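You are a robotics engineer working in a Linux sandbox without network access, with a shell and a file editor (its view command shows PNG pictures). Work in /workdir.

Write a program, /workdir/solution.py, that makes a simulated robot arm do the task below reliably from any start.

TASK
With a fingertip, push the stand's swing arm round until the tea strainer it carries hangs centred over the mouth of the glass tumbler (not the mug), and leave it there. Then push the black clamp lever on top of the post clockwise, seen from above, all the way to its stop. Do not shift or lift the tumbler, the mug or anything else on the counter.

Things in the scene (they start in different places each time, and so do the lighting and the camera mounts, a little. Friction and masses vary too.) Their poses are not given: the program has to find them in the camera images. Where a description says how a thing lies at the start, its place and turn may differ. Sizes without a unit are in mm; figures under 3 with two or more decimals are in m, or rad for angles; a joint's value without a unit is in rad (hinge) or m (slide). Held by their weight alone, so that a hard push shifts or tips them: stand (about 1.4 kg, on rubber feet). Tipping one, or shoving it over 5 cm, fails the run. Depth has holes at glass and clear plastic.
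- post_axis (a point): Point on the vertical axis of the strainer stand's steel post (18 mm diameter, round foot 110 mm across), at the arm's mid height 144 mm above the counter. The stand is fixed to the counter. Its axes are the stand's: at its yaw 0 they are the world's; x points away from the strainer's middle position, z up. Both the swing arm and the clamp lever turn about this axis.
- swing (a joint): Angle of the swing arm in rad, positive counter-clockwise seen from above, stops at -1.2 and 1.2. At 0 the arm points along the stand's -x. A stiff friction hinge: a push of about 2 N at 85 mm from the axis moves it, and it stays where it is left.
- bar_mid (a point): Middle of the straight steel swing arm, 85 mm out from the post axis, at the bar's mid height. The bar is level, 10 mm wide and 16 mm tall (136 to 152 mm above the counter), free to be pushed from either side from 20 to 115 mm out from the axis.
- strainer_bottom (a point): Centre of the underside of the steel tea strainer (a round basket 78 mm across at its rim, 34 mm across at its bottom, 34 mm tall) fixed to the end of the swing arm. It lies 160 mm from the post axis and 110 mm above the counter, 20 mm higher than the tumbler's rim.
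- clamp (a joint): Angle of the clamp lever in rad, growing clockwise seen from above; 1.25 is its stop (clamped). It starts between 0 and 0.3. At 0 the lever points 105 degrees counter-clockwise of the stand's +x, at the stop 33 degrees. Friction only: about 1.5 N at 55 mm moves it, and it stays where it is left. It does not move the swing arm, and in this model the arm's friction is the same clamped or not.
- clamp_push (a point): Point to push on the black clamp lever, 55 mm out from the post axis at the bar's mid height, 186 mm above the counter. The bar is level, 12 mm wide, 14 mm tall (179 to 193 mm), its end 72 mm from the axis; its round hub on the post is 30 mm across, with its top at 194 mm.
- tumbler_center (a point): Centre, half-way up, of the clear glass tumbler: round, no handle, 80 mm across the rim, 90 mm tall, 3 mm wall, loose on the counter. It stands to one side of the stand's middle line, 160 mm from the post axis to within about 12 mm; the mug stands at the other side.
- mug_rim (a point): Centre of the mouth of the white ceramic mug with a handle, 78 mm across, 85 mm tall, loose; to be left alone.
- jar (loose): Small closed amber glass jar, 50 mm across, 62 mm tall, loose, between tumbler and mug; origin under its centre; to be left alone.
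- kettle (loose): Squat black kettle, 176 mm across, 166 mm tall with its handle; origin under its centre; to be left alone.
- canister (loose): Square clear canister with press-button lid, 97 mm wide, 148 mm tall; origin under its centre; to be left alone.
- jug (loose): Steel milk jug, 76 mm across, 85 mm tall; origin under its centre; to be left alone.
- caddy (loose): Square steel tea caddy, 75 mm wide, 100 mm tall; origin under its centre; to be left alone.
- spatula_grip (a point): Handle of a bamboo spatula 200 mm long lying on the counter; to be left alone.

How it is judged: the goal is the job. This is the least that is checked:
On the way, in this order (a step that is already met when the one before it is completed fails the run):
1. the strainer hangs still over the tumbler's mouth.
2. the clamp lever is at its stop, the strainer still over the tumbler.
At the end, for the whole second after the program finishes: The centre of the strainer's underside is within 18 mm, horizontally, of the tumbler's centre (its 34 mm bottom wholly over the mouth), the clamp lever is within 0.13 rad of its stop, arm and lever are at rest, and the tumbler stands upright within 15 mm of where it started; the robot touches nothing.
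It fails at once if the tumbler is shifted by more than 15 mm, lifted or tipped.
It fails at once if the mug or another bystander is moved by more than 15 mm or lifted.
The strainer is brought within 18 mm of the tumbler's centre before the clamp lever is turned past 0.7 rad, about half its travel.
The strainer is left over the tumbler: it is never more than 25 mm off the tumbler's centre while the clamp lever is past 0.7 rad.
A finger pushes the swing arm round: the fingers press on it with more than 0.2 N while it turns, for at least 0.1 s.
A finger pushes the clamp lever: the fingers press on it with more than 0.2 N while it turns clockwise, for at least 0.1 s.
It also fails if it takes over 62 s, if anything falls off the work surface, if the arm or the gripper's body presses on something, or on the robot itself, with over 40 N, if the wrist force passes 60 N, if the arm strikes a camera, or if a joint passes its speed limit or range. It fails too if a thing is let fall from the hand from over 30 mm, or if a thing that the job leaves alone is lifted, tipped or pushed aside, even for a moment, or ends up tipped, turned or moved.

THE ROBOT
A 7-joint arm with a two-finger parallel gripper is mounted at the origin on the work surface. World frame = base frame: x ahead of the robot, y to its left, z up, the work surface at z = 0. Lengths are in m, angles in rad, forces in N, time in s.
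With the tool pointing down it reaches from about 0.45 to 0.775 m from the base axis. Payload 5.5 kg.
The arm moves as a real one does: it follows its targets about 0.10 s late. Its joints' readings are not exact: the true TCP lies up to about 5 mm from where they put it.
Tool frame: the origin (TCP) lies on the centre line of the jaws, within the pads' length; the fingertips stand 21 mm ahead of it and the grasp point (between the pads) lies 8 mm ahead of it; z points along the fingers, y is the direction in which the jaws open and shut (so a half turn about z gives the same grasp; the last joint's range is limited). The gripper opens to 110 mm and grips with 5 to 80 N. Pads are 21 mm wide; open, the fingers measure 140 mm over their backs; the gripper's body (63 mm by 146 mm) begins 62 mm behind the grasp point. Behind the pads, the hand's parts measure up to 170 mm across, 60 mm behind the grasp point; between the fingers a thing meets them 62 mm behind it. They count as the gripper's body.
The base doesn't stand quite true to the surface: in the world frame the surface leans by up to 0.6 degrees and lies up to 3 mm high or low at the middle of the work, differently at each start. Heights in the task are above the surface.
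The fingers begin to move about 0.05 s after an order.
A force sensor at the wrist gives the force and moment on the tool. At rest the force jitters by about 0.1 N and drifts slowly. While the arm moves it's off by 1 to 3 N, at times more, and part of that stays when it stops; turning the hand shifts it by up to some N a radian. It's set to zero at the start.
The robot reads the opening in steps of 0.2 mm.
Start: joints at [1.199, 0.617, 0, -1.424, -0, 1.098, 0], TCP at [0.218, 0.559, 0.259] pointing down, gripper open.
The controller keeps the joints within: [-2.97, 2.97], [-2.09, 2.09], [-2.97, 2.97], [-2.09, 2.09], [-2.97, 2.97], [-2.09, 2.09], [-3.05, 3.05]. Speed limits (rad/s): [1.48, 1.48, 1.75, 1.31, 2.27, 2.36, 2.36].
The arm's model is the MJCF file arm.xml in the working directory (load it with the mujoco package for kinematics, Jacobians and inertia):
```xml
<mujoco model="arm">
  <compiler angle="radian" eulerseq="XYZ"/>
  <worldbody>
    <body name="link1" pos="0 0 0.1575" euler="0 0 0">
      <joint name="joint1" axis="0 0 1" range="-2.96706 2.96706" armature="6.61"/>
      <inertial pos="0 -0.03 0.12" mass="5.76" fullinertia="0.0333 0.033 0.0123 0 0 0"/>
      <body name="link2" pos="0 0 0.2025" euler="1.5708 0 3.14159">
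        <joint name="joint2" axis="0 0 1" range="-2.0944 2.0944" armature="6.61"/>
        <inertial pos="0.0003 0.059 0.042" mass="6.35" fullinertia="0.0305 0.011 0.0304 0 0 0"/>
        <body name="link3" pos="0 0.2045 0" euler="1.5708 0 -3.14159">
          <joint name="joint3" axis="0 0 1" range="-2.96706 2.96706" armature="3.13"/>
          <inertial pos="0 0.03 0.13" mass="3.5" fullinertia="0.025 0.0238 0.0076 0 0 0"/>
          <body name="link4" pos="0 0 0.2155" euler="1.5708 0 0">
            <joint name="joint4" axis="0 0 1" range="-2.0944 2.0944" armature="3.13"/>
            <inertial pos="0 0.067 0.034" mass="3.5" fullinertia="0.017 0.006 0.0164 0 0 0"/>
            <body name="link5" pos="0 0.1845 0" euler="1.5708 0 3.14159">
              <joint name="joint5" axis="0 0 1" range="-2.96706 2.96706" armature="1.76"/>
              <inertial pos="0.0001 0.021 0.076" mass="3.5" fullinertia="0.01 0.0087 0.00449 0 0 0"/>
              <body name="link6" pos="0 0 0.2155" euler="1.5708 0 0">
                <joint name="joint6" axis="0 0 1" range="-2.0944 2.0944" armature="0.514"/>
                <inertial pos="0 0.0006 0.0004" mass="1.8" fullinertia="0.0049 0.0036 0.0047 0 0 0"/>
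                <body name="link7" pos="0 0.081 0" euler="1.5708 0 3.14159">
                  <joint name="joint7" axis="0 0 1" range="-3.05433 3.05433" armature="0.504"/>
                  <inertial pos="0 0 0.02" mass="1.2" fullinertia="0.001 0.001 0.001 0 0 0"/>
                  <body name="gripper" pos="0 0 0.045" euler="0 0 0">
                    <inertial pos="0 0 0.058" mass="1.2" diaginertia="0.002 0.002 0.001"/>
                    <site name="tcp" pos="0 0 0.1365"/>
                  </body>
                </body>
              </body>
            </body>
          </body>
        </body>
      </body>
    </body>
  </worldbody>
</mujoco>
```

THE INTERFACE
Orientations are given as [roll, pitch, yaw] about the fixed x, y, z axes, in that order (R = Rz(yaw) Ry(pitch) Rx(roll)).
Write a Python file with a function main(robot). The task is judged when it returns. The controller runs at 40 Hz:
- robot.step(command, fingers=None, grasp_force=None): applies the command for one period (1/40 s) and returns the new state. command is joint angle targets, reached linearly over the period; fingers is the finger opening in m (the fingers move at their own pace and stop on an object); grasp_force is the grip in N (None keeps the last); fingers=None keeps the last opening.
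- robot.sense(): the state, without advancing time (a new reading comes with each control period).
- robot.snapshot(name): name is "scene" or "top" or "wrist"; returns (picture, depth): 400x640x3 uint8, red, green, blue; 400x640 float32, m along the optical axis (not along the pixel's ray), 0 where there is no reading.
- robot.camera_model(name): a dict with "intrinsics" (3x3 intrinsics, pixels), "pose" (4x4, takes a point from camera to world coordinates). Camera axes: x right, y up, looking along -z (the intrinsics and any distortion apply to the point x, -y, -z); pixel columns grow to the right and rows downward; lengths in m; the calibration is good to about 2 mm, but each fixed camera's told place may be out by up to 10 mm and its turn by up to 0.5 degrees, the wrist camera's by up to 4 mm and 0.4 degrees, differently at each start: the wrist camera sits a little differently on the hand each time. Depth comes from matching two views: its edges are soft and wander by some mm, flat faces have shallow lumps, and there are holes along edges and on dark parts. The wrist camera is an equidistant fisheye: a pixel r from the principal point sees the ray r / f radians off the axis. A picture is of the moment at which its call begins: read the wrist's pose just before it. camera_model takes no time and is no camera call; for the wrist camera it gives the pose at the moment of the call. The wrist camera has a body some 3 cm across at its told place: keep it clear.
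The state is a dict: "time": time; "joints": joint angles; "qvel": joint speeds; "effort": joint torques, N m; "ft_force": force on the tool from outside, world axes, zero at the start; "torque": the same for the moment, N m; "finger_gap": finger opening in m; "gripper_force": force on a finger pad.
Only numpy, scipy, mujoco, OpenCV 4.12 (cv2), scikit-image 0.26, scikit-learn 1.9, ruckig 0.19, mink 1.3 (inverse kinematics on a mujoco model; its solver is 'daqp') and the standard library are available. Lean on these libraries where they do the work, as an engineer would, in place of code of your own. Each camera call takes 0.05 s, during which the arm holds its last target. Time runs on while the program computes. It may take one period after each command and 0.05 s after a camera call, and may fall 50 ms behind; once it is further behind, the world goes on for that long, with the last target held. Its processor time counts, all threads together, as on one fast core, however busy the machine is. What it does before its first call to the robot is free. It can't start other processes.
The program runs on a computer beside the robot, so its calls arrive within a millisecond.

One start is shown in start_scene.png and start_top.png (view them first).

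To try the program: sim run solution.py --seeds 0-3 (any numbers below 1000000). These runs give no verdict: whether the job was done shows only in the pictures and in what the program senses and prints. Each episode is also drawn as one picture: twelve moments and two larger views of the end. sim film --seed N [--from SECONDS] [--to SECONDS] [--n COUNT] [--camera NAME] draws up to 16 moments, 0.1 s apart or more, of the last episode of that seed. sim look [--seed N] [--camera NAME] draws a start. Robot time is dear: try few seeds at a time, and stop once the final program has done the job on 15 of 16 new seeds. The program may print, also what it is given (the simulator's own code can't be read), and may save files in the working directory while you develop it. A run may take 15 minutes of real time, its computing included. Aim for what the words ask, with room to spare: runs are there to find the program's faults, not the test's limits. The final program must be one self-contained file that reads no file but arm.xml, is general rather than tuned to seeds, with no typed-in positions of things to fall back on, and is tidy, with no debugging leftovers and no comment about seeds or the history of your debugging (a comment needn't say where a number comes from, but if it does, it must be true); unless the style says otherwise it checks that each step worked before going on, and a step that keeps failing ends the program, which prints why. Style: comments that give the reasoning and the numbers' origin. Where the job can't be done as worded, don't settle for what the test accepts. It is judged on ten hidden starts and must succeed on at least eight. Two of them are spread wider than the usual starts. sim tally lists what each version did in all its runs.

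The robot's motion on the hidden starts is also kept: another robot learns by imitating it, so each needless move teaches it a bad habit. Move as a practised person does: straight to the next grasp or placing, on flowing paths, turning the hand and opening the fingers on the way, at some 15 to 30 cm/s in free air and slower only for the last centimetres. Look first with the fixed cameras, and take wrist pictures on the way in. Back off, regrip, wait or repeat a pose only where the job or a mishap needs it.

View /workdir/start_scene.png

View /workdir/start_top.png

```bash
cd /workdir; ls -la; sim --help; nproc
```

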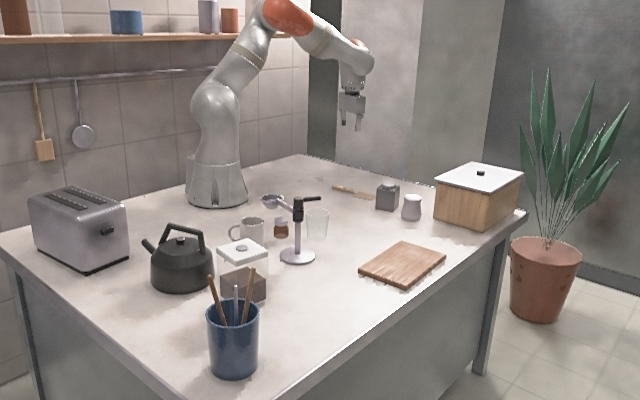

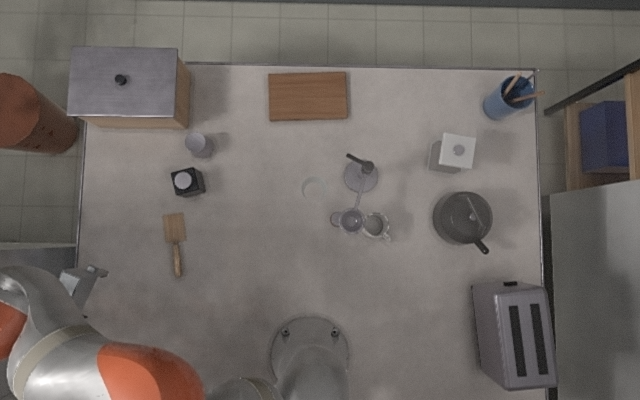

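```text
total 656
drwxr-xr-x  3 agent agent   4096 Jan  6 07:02 .
drwxr-xr-x 23 root  root    4096 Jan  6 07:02 ..
-rw-r--r--  1 agent agent   2241 Jan  1  1970 arm.xml
drwxr-xr-x  2 agent agent   4096 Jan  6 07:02 pics
-rw-r--r--  1 agent agent 332485 Jan  1  1970 start_scene.png
-rw-r--r--  1 agent agent 319216 Jan  1  1970 start_top.png
usage: sim [-h] {run,look,film,tally} ...

positional arguments:
  {run,look,film,tally}

options:
  -h, --help            show this help message and exit
4
```

```bash
cd /workdir; sim run --help; sim look --help; sim film --help; mkdir -p d; cat > cap.py <<'E'
import numpy as np, pickle, os, time
def main(robot):
    o={}
    for n in ("scene","top","wrist"):
        m=robot.camera_model(n); o[n]=(m,)+tuple(robot.snapshot(n))
    o['s']=robot.sense()
    k=len(os.listdir('d'))
    pickle.dump(o,open('d/c%d_%d.pkl'%(k,os.getpid()),'wb'))
    print(k,o['s'],[o[n][0] for n in ("scene","top","wrist")])
E
sim run cap.py --seeds 0; ls d pics
```

```text
usage: sim run [-h] [--seeds SEEDS] [--film] program

positional arguments:
  program

options:
  -h, --help     show this help message and exit
  --seeds SEEDS
  --film
usage: sim look [-h] [--seed SEED] [--camera CAMERA]

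options:
  -h, --help       show this help message and exit
  --seed SEED
  --camera CAMERA
usage: sim film [-h] [--seed SEED] [--from START] [--to STOP] [--n N]
                [--camera CAMERA]

options:
  -h, --help       show this help message and exit
  --seed SEED
  --from START
  --to STOP
  --n N
  --camera CAMERA
seed 0: ran (1.64 s, 0.19 s of it while the program computed)
  peaks (forces smoothed over 0.04 s; joint_speed as a share of its limit): {'wrist_N': 0.03, 'joint_speed': 0.0}
  printed:
    0 {'time': 0.3417, 'joints': array([ 1.19899559e+00,  6.17299414e-01,  7.02935775e-06, -1.42439407e+00,
           -3.90119361e-06,  1.09831082e+00,  9.27438235e-06]), 'qvel': array([-0.00079156,  0.00037771,  0.00012747, -0.00025445,  0.00128667,
            0.00147328, -0.0004874 ]), 'effort': array([-1.21360591e-01, -6.06213979e+01, -5.52721090e-01,  2.46656204e+01,
           -6.61905437e-01, -1.99194688e-02, -9.03329507e-02]), 'ft_force': array([-0.08396029,  0.0443649 ,  0.11707523]), 'torque': array([ 0.00131877, -0.00366615, -0.0017811 ]), 'gripper_force': 0.0, 'finger_gap': 0.110432} [{'intrinsics': array([[502.04949863,   0.        , 307.33874225],
           [  0.        , 502.04949863, 197.93429444],
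           [  0.        ,   0.        ,   1.        ]]), 'pose': array([[ 0.74978788, -0.2421655 ,  0.61577107,  1.50675648],
           [ 0.66165018,  0.26582455, -0.7011108 , -1.16651242],
           [ 0.00609778,  0.93310941,  0.35954087,  0.72979227],
           [ 0.        ,  0.        ,  0.        ,  1.        ]])}, {'intrinsics': array([[391.24982878,   0.        , 317.32534201],
           [  0.        , 391.24982878, 200.14848501],
           [  0.        ,   0.        ,   1.        ]]), 'pose': array([[-0.01018736,  0.99515721, -0.0977668 ,  0.39233812],
           [-0.99994078, -0.01051289, -0.00281511, -0.03038089],
           [-0.00382929,  0.09773233,  0.99520537,  1.26841284],
           [ 0.        ,  0.        ,  0.        ,  1.        ]])}, {'intrinsics': array([[309.70691629,   0.        , 319.88082864],
           [  0.        , 309.70691629, 198.35194644],
           [  0.        ,   0.        ,   1.        ]]), 'pose': array([[ 9.31729180e-01,  3.49185909e-01,  9.97493680e-02,
             2.44601710e-01],
           [-3.63153733e-01,  8.95650175e-01,  2.56768632e-01,
             6.23974126e-01],
           [ 3.19449437e-04, -2.75463183e-01,  9.61311569e-01,
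             3.76354917e-01],
           [ 0.00000000e+00,  0.00000000e+00,  0.00000000e+00,
             1.00000000e+00]])}]
1 run
d:
c0_955.pkl

pics:
```

```bash
cd /workdir; sed -i "s/^    print.*/    print(k)/" cap.py; sim run cap.py --seeds 1-5 | grep -v peaks; ls d pics . ; cat > v.py <<'E'
import pickle,glob,cv2,numpy as np,sys
fs=sorted(glob.glob('d/c*'))
def cloud(m,d):
    K=m['intrinsics'];T=m['pose'];v,u=np.mgrid[:400,:640]
    p=np.stack([(u-K[0,2])/K[0,0]*d,-(v-K[1,2])/K[1,1]*d,-d],-1)
    return p@T[:3,:3].T+T[:3,3]
rows=[]
for f in fs:
    o=pickle.load(open(f,'rb'))
    m,im,d=o['top'];P=cloud(m,d)
    h=cv2.applyColorMap(np.clip((P[...,2]+.02)/.23*255,0,255).astype('u1'),cv2.COLORMAP_TURBO);h[d==0]=0
    a=[cv2.resize(x[110:270,240:440],None,fx=2.4,fy=2.4,interpolation=cv2.INTER_CUBIC) for x in (im[...,::-1],h)]
    m,im,d=o['scene'];P=cloud(m,d)
    h=cv2.applyColorMap(np.clip((P[...,2]+.02)/.23*255,0,255).astype('u1'),cv2.COLORMAP_TURBO);h[d==0]=0
    a+=[cv2.resize(x[150:310,200:400],None,fx=2.4,fy=2.4,interpolation=cv2.INTER_CUBIC) for x in (im[...,::-1],h)]
    rows.append(np.hstack(a))
cv2.imwrite('a.png',np.vstack(rows[:3]));cv2.imwrite('b.png',np.vstack(rows[3:6]))
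o=pickle.load(open(fs[0],'rb'));m,im,d=o['wrist']
cv2.imwrite('w.png',np.hstack([im[...,::-1],cv2.applyColorMap(np.clip(d*300,0,255).astype('u1'),cv2.COLORMAP_TURBO)]))
E
python v.py
```

View /workdir/a.png

View /workdir/b.png

View /workdir/w.png

```text
seed 1: ran (1.45 s)
  printed:
    4
seed 2: ran (1.45 s)
  printed:
    3
seed 3: ran (1.45 s)
  printed:
    2
seed 4: ran (1.45 s)
  printed:
    1
seed 5: ran (1.45 s)
  printed:
    5
5 run
.:
arm.xml
cap.py
d
pics
start_scene.png
start_top.png

d:
c0_955.pkl
c1_1111.pkl
c2_1107.pkl
c3_1105.pkl
c4_1106.pkl
c5_1614.pkl

pics:
```

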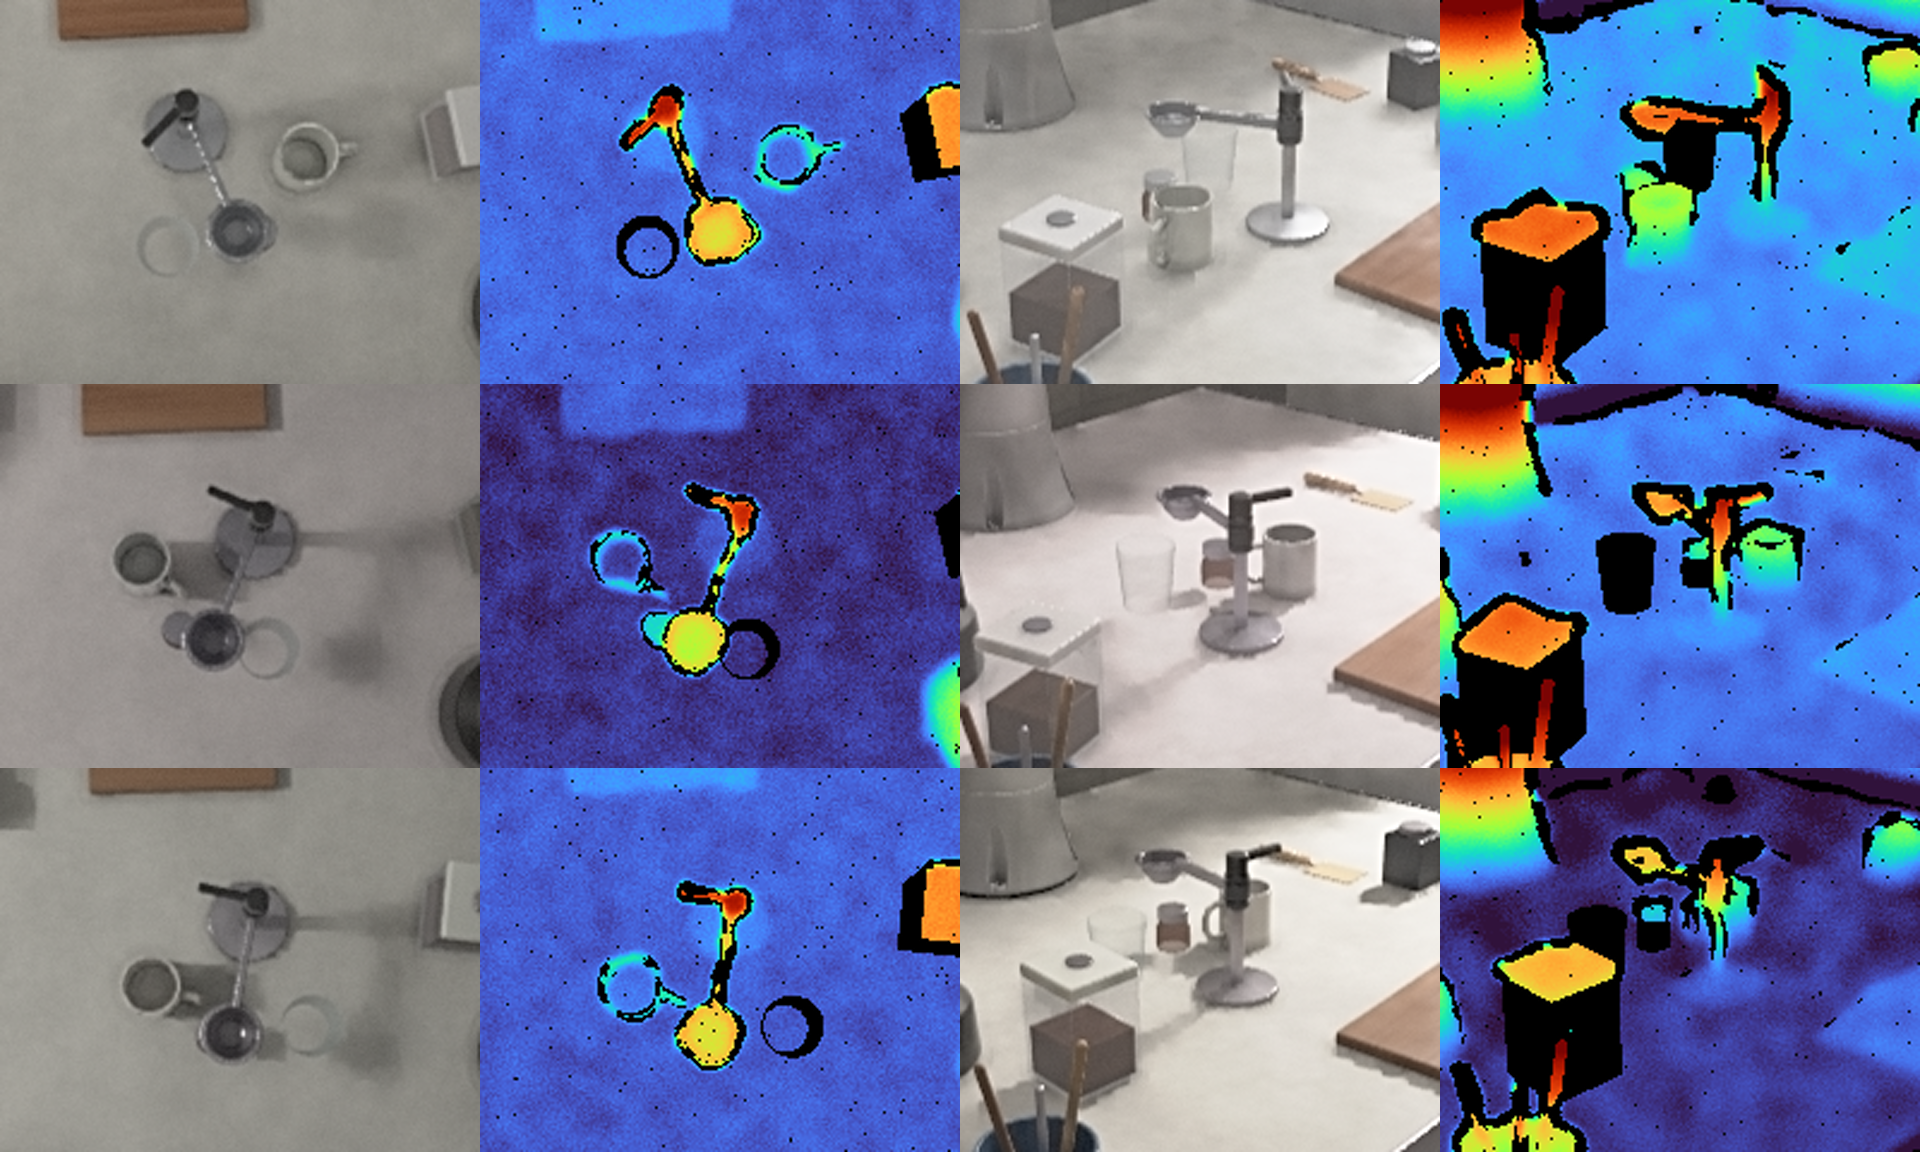

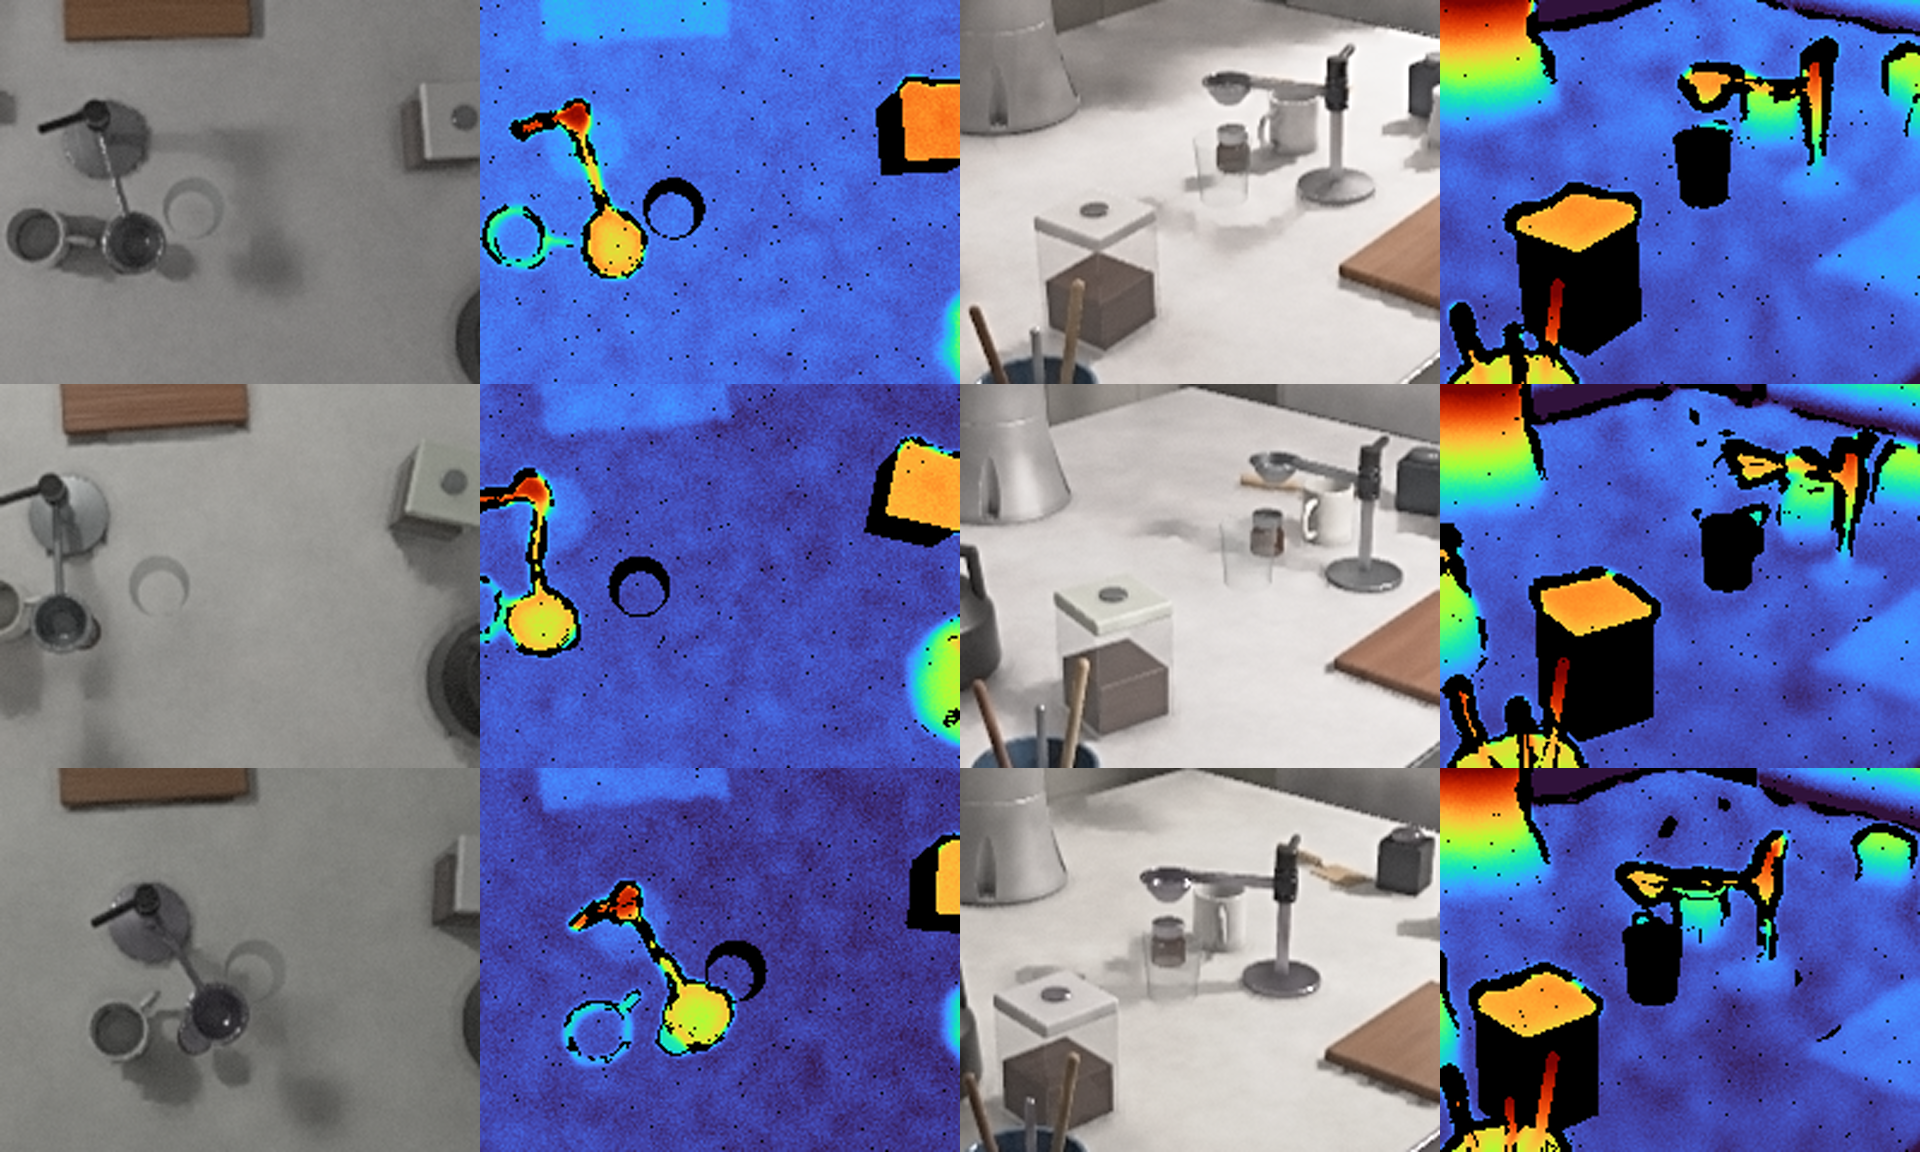

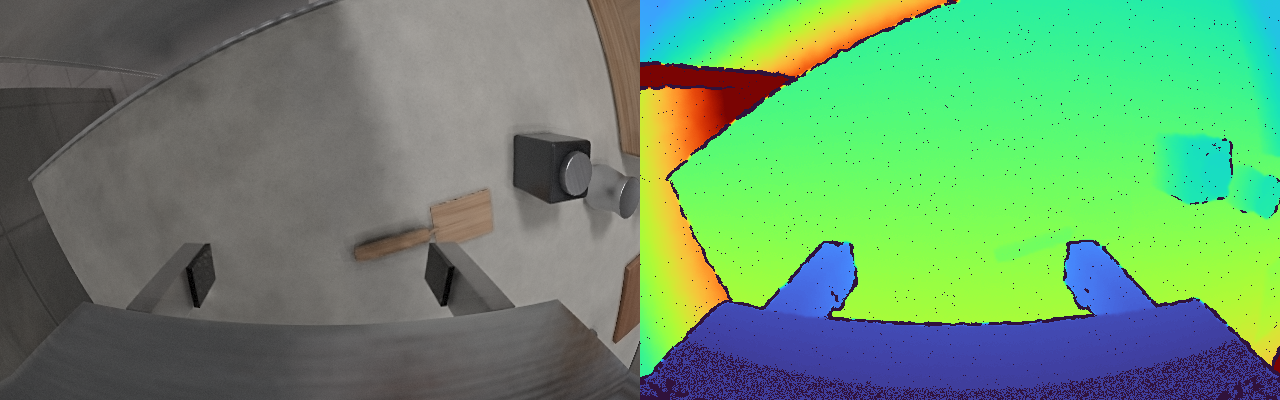

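```bash
cd /workdir; cat > per.py <<'E'
import cv2
import mink
import mujoco
import numpy as np
from ruckig import InputParameter, OutputParameter, Ruckig, Synchronization
from scipy.ndimage import map_coordinates
from scipy.optimize import least_squares
from scipy.spatial.transform import Rotation
cv2.setNumThreads(1)
ARM_R, STRAINER_R, STRAINER_Z = 0.160, 0.039, 0.144
HUB_R, HUB_Z = 0.015, 0.194
LEVER_Z=0.193
GLASS_R, GLASS_Z = 0.040, 0.090
class Failure(Exception): pass
def unit(a): return np.stack([np.cos(a), np.sin(a)], -1)
def bearing(v): return np.arctan2(v[...,1], v[...,0])
def wrap(a): return (a+np.pi)%(2*np.pi)-np.pi
class View:
    def __init__(self, model, picture, depth, fisheye):
        self.K=np.asarray(model["intrinsics"]); T=np.asarray(model["pose"])
        self.R=T[:3,:3]*[1,-1,-1]; self.eye=T[:3,3].copy(); self.fisheye=fisheye
        self.rgb=picture
        self.grey=cv2.cvtColor(picture,cv2.COLOR_RGB2GRAY).astype(np.float32)
        self.depth=depth
        self.holes=(depth==0).astype(np.float32)
        v,u=np.mgrid[:400,:640].astype(np.float32)
        rays=np.stack([(u-self.K[0,2])/self.K[0,0],(v-self.K[1,2])/self.K[1,1],np.ones_like(u)],-1)
        if fisheye:
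            r=np.hypot(rays[...,0],rays[...,1])+1e-9
            rays[...,:2]*=(np.tan(r)/r)[...,None]
        self.P=(rays*depth[...,None])@self.R.T+self.eye
        p=self.P[::6,::6][depth[::6,::6]>0]
        p=p[(abs(p[:,2])<0.03)&(abs(p[:,0]-.55)<.3)&(abs(p[:,1])<.45)]
        A=np.c_[p[:,:2],np.ones(len(p))]; keep=np.ones(len(p),bool)
        for tol in (.012,.007,.005,.005):
            self.plane=np.linalg.lstsq(A[keep],p[keep,2],rcond=None)[0]
            keep=abs(A@self.plane-p[:,2])<tol
        self.height=np.where(depth>0,self.P[...,2]-self.P[...,:2]@self.plane[:2]-self.plane[2],np.nan).astype(np.float32)
    def pixels(self,xy,h):
        z=xy@self.plane[:2]+self.plane[2]+h
        p=np.concatenate([xy-np.multiply.outer(h,self.plane[:2]),z[...,None]],-1)
        c=(p-self.eye)@self.R
        if self.fisheye:
            r=np.hypot(c[...,0],c[...,1])+1e-9
            s=np.arctan2(r,c[...,2])/r
        else: s=1/c[...,2]
        return c[...,:2]*s[...,None]*self.K[0,0]+self.K[:2,2]
    def sample(self,img,xy,h):
        uv=self.pixels(xy,h).astype(np.float32)
        return cv2.remap(np.asarray(img,np.float32),uv.reshape(len(uv),-1,2),None,cv2.INTER_LINEAR).reshape(uv.shape[:-1])
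CELL=0.0025
GRID=np.stack(np.meshgrid(np.arange(.25,.95,CELL),np.arange(-.45,.45,CELL),indexing='ij'),-1)
def ring_mean(img,r0,r1):
    n=int(r1/CELL)+1; r=np.hypot(*np.mgrid[-n:n+1,-n:n+1])*CELL
    k=((r>=r0)&(r<=r1)).astype(np.float32)
    return cv2.filter2D(img,-1,k/k.sum())
def coarse(top):
    H=top.height
    level=top.sample((H>.095)&(H<.16),GRID,.135)
    tall=top.sample(H>.095,GRID,.135)
    basket=ring_mean(level,0,.032)-ring_mean(tall,.048,.060)
    high=top.sample((H>.165)&(H<.215),GRID,HUB_Z)
    grey=top.sample(top.grey,GRID,HUB_Z)
    dark=np.clip(1-grey/np.median(grey),0,.5)*2
    hub=(ring_mean(high+dark,0,.014))/2-ring_mean(top.sample(H>.095,GRID,HUB_Z),.028,.045)
    pts=GRID.reshape(-1,2)
    def peaks(s):
        i=np.flatnonzero((s==cv2.dilate(s,np.ones((9,9))))&(s>.2)); return pts[i],s.flat[i]
    b,bs=peaks(basket); h,hs=peaks(hub)
    d=np.linalg.norm(b[:,None]-h,axis=-1)
    sc=bs[:,None]+hs-((d-ARM_R)/.02)**2
    i,j=np.unravel_index(sc.argmax(),sc.shape)
    post,strainer=h[j],b[i]
    print('stand',np.sort(sc.ravel())[::-1][:3].round(2),bs[i],hs[j],d[i,j])
    a=np.arange(0,2*np.pi,.02)
    xy=post+unit(a)[:,None]*np.linspace(.025,.068,12)[:,None]
    s=(1-top.sample(top.grey,xy,.19)/np.median(grey)+top.sample(H>.16,xy,.19)*.5).mean(1)
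    arm=bearing(strainer-post)
    s[abs(wrap(a-arm))<.2]=-1
    lever=a[s.argmax()]
    holes=top.sample(top.holes,GRID,GLASS_Z)
    solid=top.sample((H>.025)&(H<.095),GRID,GLASS_Z)
    g=ring_mean(holes,.035,.040)-ring_mean(holes,.044,.050)-2*ring_mean(solid,0,.045)
    g[abs(np.linalg.norm(GRID-post,axis=-1)-ARM_R)>.025]=-1
    g[np.linalg.norm(GRID-strainer,axis=-1)<.02]=-1
    glass=pts[g.argmax()]; g1=g.max()
    g[np.linalg.norm(GRID-glass,axis=-1)<.03]=-1
    print('glass',g1,g.max(),np.linalg.norm(glass-post),'post',post,'arm',wrap(arm-np.pi),'lever',lever,'swing',wrap(bearing(glass-post)-arm), top.plane)
    return post,arm,lever,glass
E
cat > t1.py <<'E'
from per import *
import glob,pickle,time
ims=[]
for f in sorted(glob.glob('d/c*')):
    o=pickle.load(open(f,'rb'));t=time.time();v=View(*o['top'],False)
    post,arm,lever,glass=coarse(v);print(time.time()-t)
    im=cv2.resize(v.rgb[...,::-1],None,fx=4,fy=4,interpolation=cv2.INTER_CUBIC)
    c=unit(np.linspace(0,6.28,30))
    for xy,h in ((post+c*HUB_R,HUB_Z),(post+ARM_R*unit(arm)+c*STRAINER_R,STRAINER_Z),(glass+c*GLASS_R,GLASS_Z),(post+unit(lever)*np.linspace(0,.072,9)[:,None],.19)):
        for p in v.pixels(xy,h): cv2.circle(im,tuple(((p+.5)*4).astype(int)),1,(0,0,255),-1)
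    u,w=(v.pixels(post-[.08,0],.1)*4).astype(int);ims.append(im[w-220:w+220,u-250:u+250])
cv2.imwrite('a.png',np.vstack([np.hstack(ims[:3]),np.hstack(ims[3:6])]))
E
python t1.py
```

View /workdir/a.png

```text
stand [1.6  0.97 0.44] 0.9905459 0.87262374 0.14983324063771705
glass 0.8502035 0.098086074 0.15415090009468002 post [ 0.6225 -0.025 ] arm 0.44872334401072145 lever 2.2600000000000002 swing -0.5952075224042819 [-0.00098374  0.00761024  0.00787507]
3.5641913414001465
stand [1.85 1.03 0.87] 0.9980389 0.86462176 0.1574206149143118
glass 0.6909783 0.12482982 0.1557241150239745 post [ 0.6   -0.095] arm -0.3569119363516702 lever 1.1 swing 0.45338571153425633 [-0.00932403 -0.00302082 -0.00455253]
1.1674330234527588
stand [1.72 0.92 0.87] 0.9631825 0.84095174 0.15415090009468008
glass 0.7683671 0.107865065 0.16124515496597114 post [ 0.575  -0.0825] arm -0.14648417839356132 lever 1.28 swing 0.6656302926400839 [ 0.00644071 -0.00123976  0.00123639]
1.1362113952636719
stand [1.72 1.16 1.06] 0.98147374 0.87156945 0.15258194519667148
glass 0.6940315 0.11659013 0.15305227865013993 post [0.6175 0.0875] arm 0.3165692536124034 lever 1.78 swing 0.5845881275058549 [0.00592752 0.01071703 0.00787834]
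0.9060823917388916
stand [1.71 1.04 1.02] 0.9889761 0.85715306 0.15252049042669658
glass 0.7700255 0.11112181 0.16486737093797554 post [0.625  0.1525] arm 0.01639197430800543 lever 1.78 swing 0.8441333450002051 [-0.00952454  0.00767362  0.00463701]
0.4619870185852051
stand [1.78 1.22 0.93] 0.9679205 0.86524194 0.15532224567009076
glass 0.7282558 0.1203614 0.15323592920721965 post [0.5825 0.025 ] arm 0.5790742693677311 lever 1.94 swing 0.4988856604335652 [-0.00092748  0.00939994 -0.004906  ]
0.8598151206970215
```

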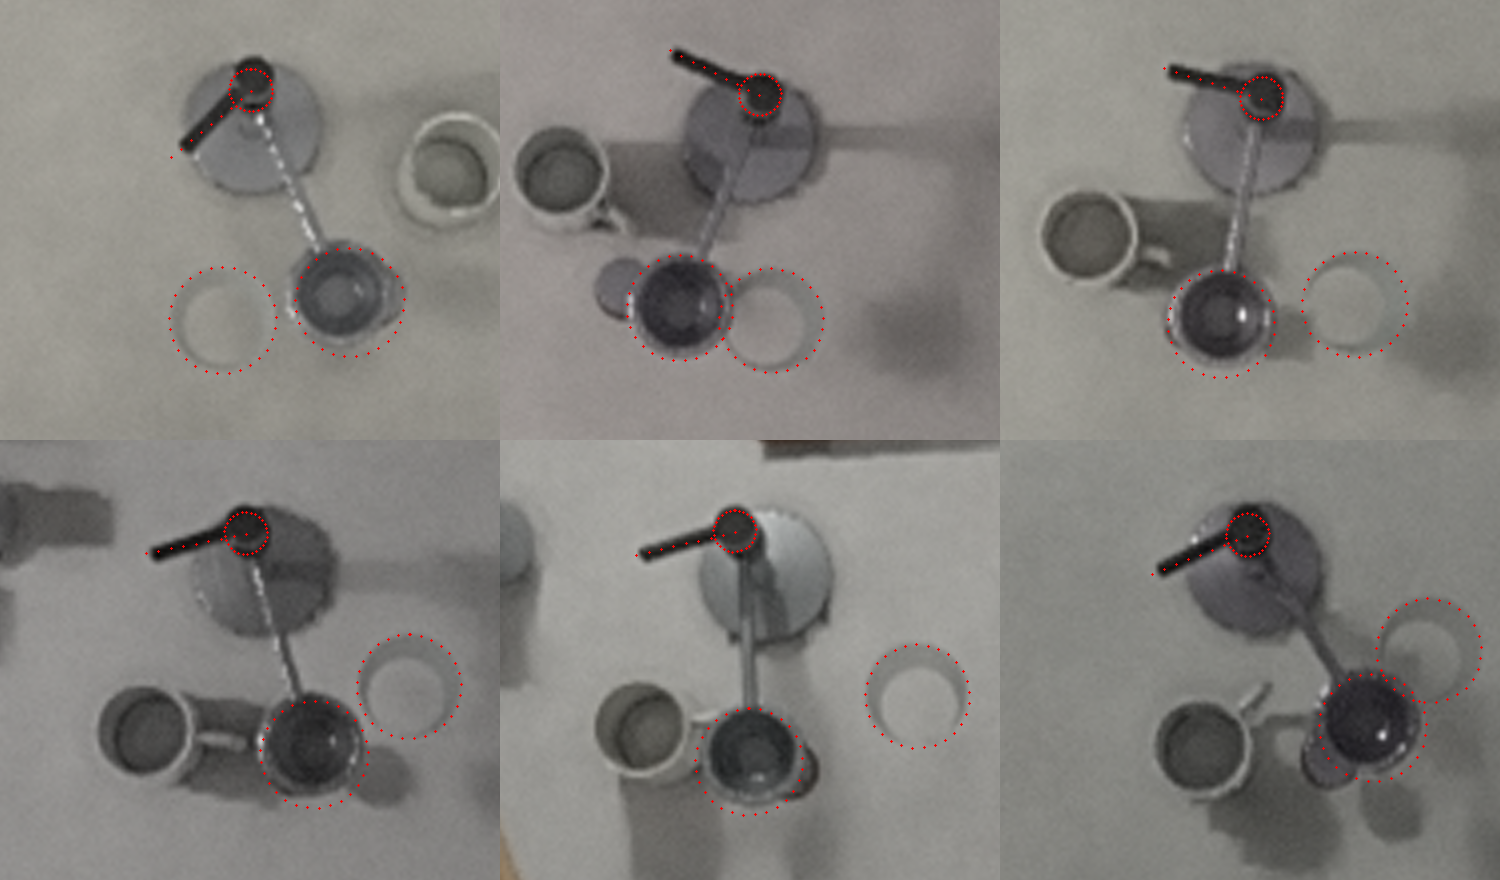

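```bash
cd /workdir; cat > log.py <<'E'

import pickle as _pk, os as _os, time as _tm
class _Log:
    def __init__(s,r): s.r=r; s.snaps=[]; s.st=[]; s.m={}
    def sense(s): return s.r.sense()
    def camera_model(s,n): s.m[n]=s.r.camera_model(n); return s.m[n]
    def snapshot(s,n):
        st=s.r.sense(); x=s.r.snapshot(n); s.snaps.append((n,s.m[n],x[0],x[1],st)); return x
    def step(s,c,**k):
        x=s.r.step(c,**k); s.st.append(dict(x,cmd=np.array(c))); return x
_main=main
def main(robot):
    L=_Log(robot)
    try: _main(L)
    finally:
        for n in ('top','scene'): L.camera_model(n); L.snapshot(n)
        f='r/%d_%d.pkl'%(_tm.time()%1e6,_os.getpid()); _pk.dump((L.snaps,L.st),open(f,'wb')); print(f)
E
mkdir -p r
cat > ex.py <<'E'
m=mujoco.MjModel.from_xml_path('arm.xml')
def main(robot):
    s=robot.sense(); cfg=mink.Configuration(m); cfg.update(s['joints'])
    T=cfg.get_transform_frame_to_world('tcp','site'); print(T.as_matrix().round(3))
    print((np.linalg.inv(T.as_matrix())@robot.camera_model('wrist')['pose']).round(3))
    top=View(robot.camera_model('top'),*robot.snapshot('top'),False)
    post,arm,lever,glass=coarse(top)
    task=mink.FrameTask('tcp','site',1.,1.); pt=mink.PostureTask(m,cost=[0,0,.1,0,0,0,0]); pt.set_target(np.zeros(7))
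    R0=T.rotation().as_matrix()
    cur=np.r_[T.translation(),1.199]
    def go(p,dur):
        nonlocal cur
        p=np.array(p);n=int(dur*40)
        for i in range(1,n+8):
            t=min(1,i/n);x=cur+(p-cur)*(10*t**3-15*t**4+6*t**5)
            task.set_target(mink.SE3.from_rotation_and_translation(mink.SO3.from_matrix(Rotation.from_euler('z',x[3]-1.199).as_matrix()@R0),x[:3]))
            for _ in range(2): cfg.integrate_inplace(mink.solve_ik(cfg,[task,pt],1.,'daqp',damping=1e-6,limits=[]),1.)
            robot.step(cfg.q.copy(),fingers=0.)
        cur=p; robot.camera_model('wrist'); robot.snapshot('wrist')
    sg=np.sign(wrap(bearing(glass-post)-arm))
    a=arm-sg*.4; yaw=wrap(arm+sg*np.pi/2)
    go([*(post+.092*unit(a)),.26,yaw],2.5)
    go([*(post+.092*unit(a)),.16,yaw],.9)
    go([*(post+.092*unit(a)),.235,yaw],.7)
    go([*(post+.06*unit(lever+.4)),.235,lever-2.],1.5)
E
cat per.py ex.py log.py > run.py; sim run run.py --seeds 0-1
cat > v2.py <<'E'
import pickle,sys,cv2,numpy as np
cols=[]
for f in sys.argv[1:]:
    sn,st=pickle.load(open(f,'rb'))
    cols.append(np.vstack([np.hstack([im[...,::-1],np.where(d[...,None]>0,cv2.applyColorMap(np.clip(d*600,0,255).astype('u1'),cv2.COLORMAP_TURBO),0)]) for n,m,im,d,s in sn if n=='wrist']))
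for c,n in zip(cols,'ab'): cv2.imwrite(n+'.png',c)
E
python v2.py r/*
```

View /workdir/a.png

View /workdir/b.png

```text
seed 0: ran (8.24 s, 0.29 s of it while the program computed)
  peaks (forces smoothed over 0.04 s; joint_speed as a share of its limit): {'wrist_N': 1.9, 'joint_speed': 1.0}
  printed:
    [[-0.363 -0.932  0.001  0.218]
     [-0.932  0.363  0.002  0.559]
     [-0.002  0.    -1.     0.259]
     [ 0.     0.     0.     1.   ]]
    [[-0.    -0.961 -0.277 -0.07 ]
     [-1.     0.     0.    -0.001]
     [-0.     0.277 -0.961 -0.118]
     [ 0.     0.     0.     1.   ]]
    stand [1.61 0.85 0.47] 0.98175126 0.8727186 0.15002083188677506
    glass 0.8617017 0.101590656 0.15453559460525598 post [ 0.6225 -0.0275] arm 0.4114562434137028 lever 2.22 swing -0.573945352630906 [-0.00194196  0.00689256  0.00827341]
    r/219360_1813.pkl
seed 1: ran (8.55 s, 0.6 s of it while the program computed)
  peaks (forces smoothed over 0.04 s; joint_speed as a share of its limit): {'wrist_N': 1.88, 'joint_speed': 0.69}
  printed:
    [[-0.363 -0.932  0.001  0.218]
     [-0.932  0.363  0.001  0.559]
     [-0.002  0.    -1.     0.259]
     [ 0.     0.     0.     1.   ]]
    [[-0.    -0.961 -0.277 -0.07 ]
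     [-1.     0.     0.    -0.001]
     [-0.     0.277 -0.961 -0.118]
     [ 0.     0.     0.     1.   ]]
    stand [1.61 0.99 0.99] 0.98967415 0.86703 0.15002083188677506
    glass 0.7691821 0.09837887 0.1613420280026256 post [0.6225 0.15  ] arm -0.016665123713940133 lever 1.72 swing 0.8788351783811663 [-0.01016784  0.00797688  0.00489833]
    r/219361_1814.pkl
seed 0 drawn, picture: /workdir/pics/film_8_0.png
seed 1 drawn, picture: /workdir/pics/film_8_1.png
2 run
```

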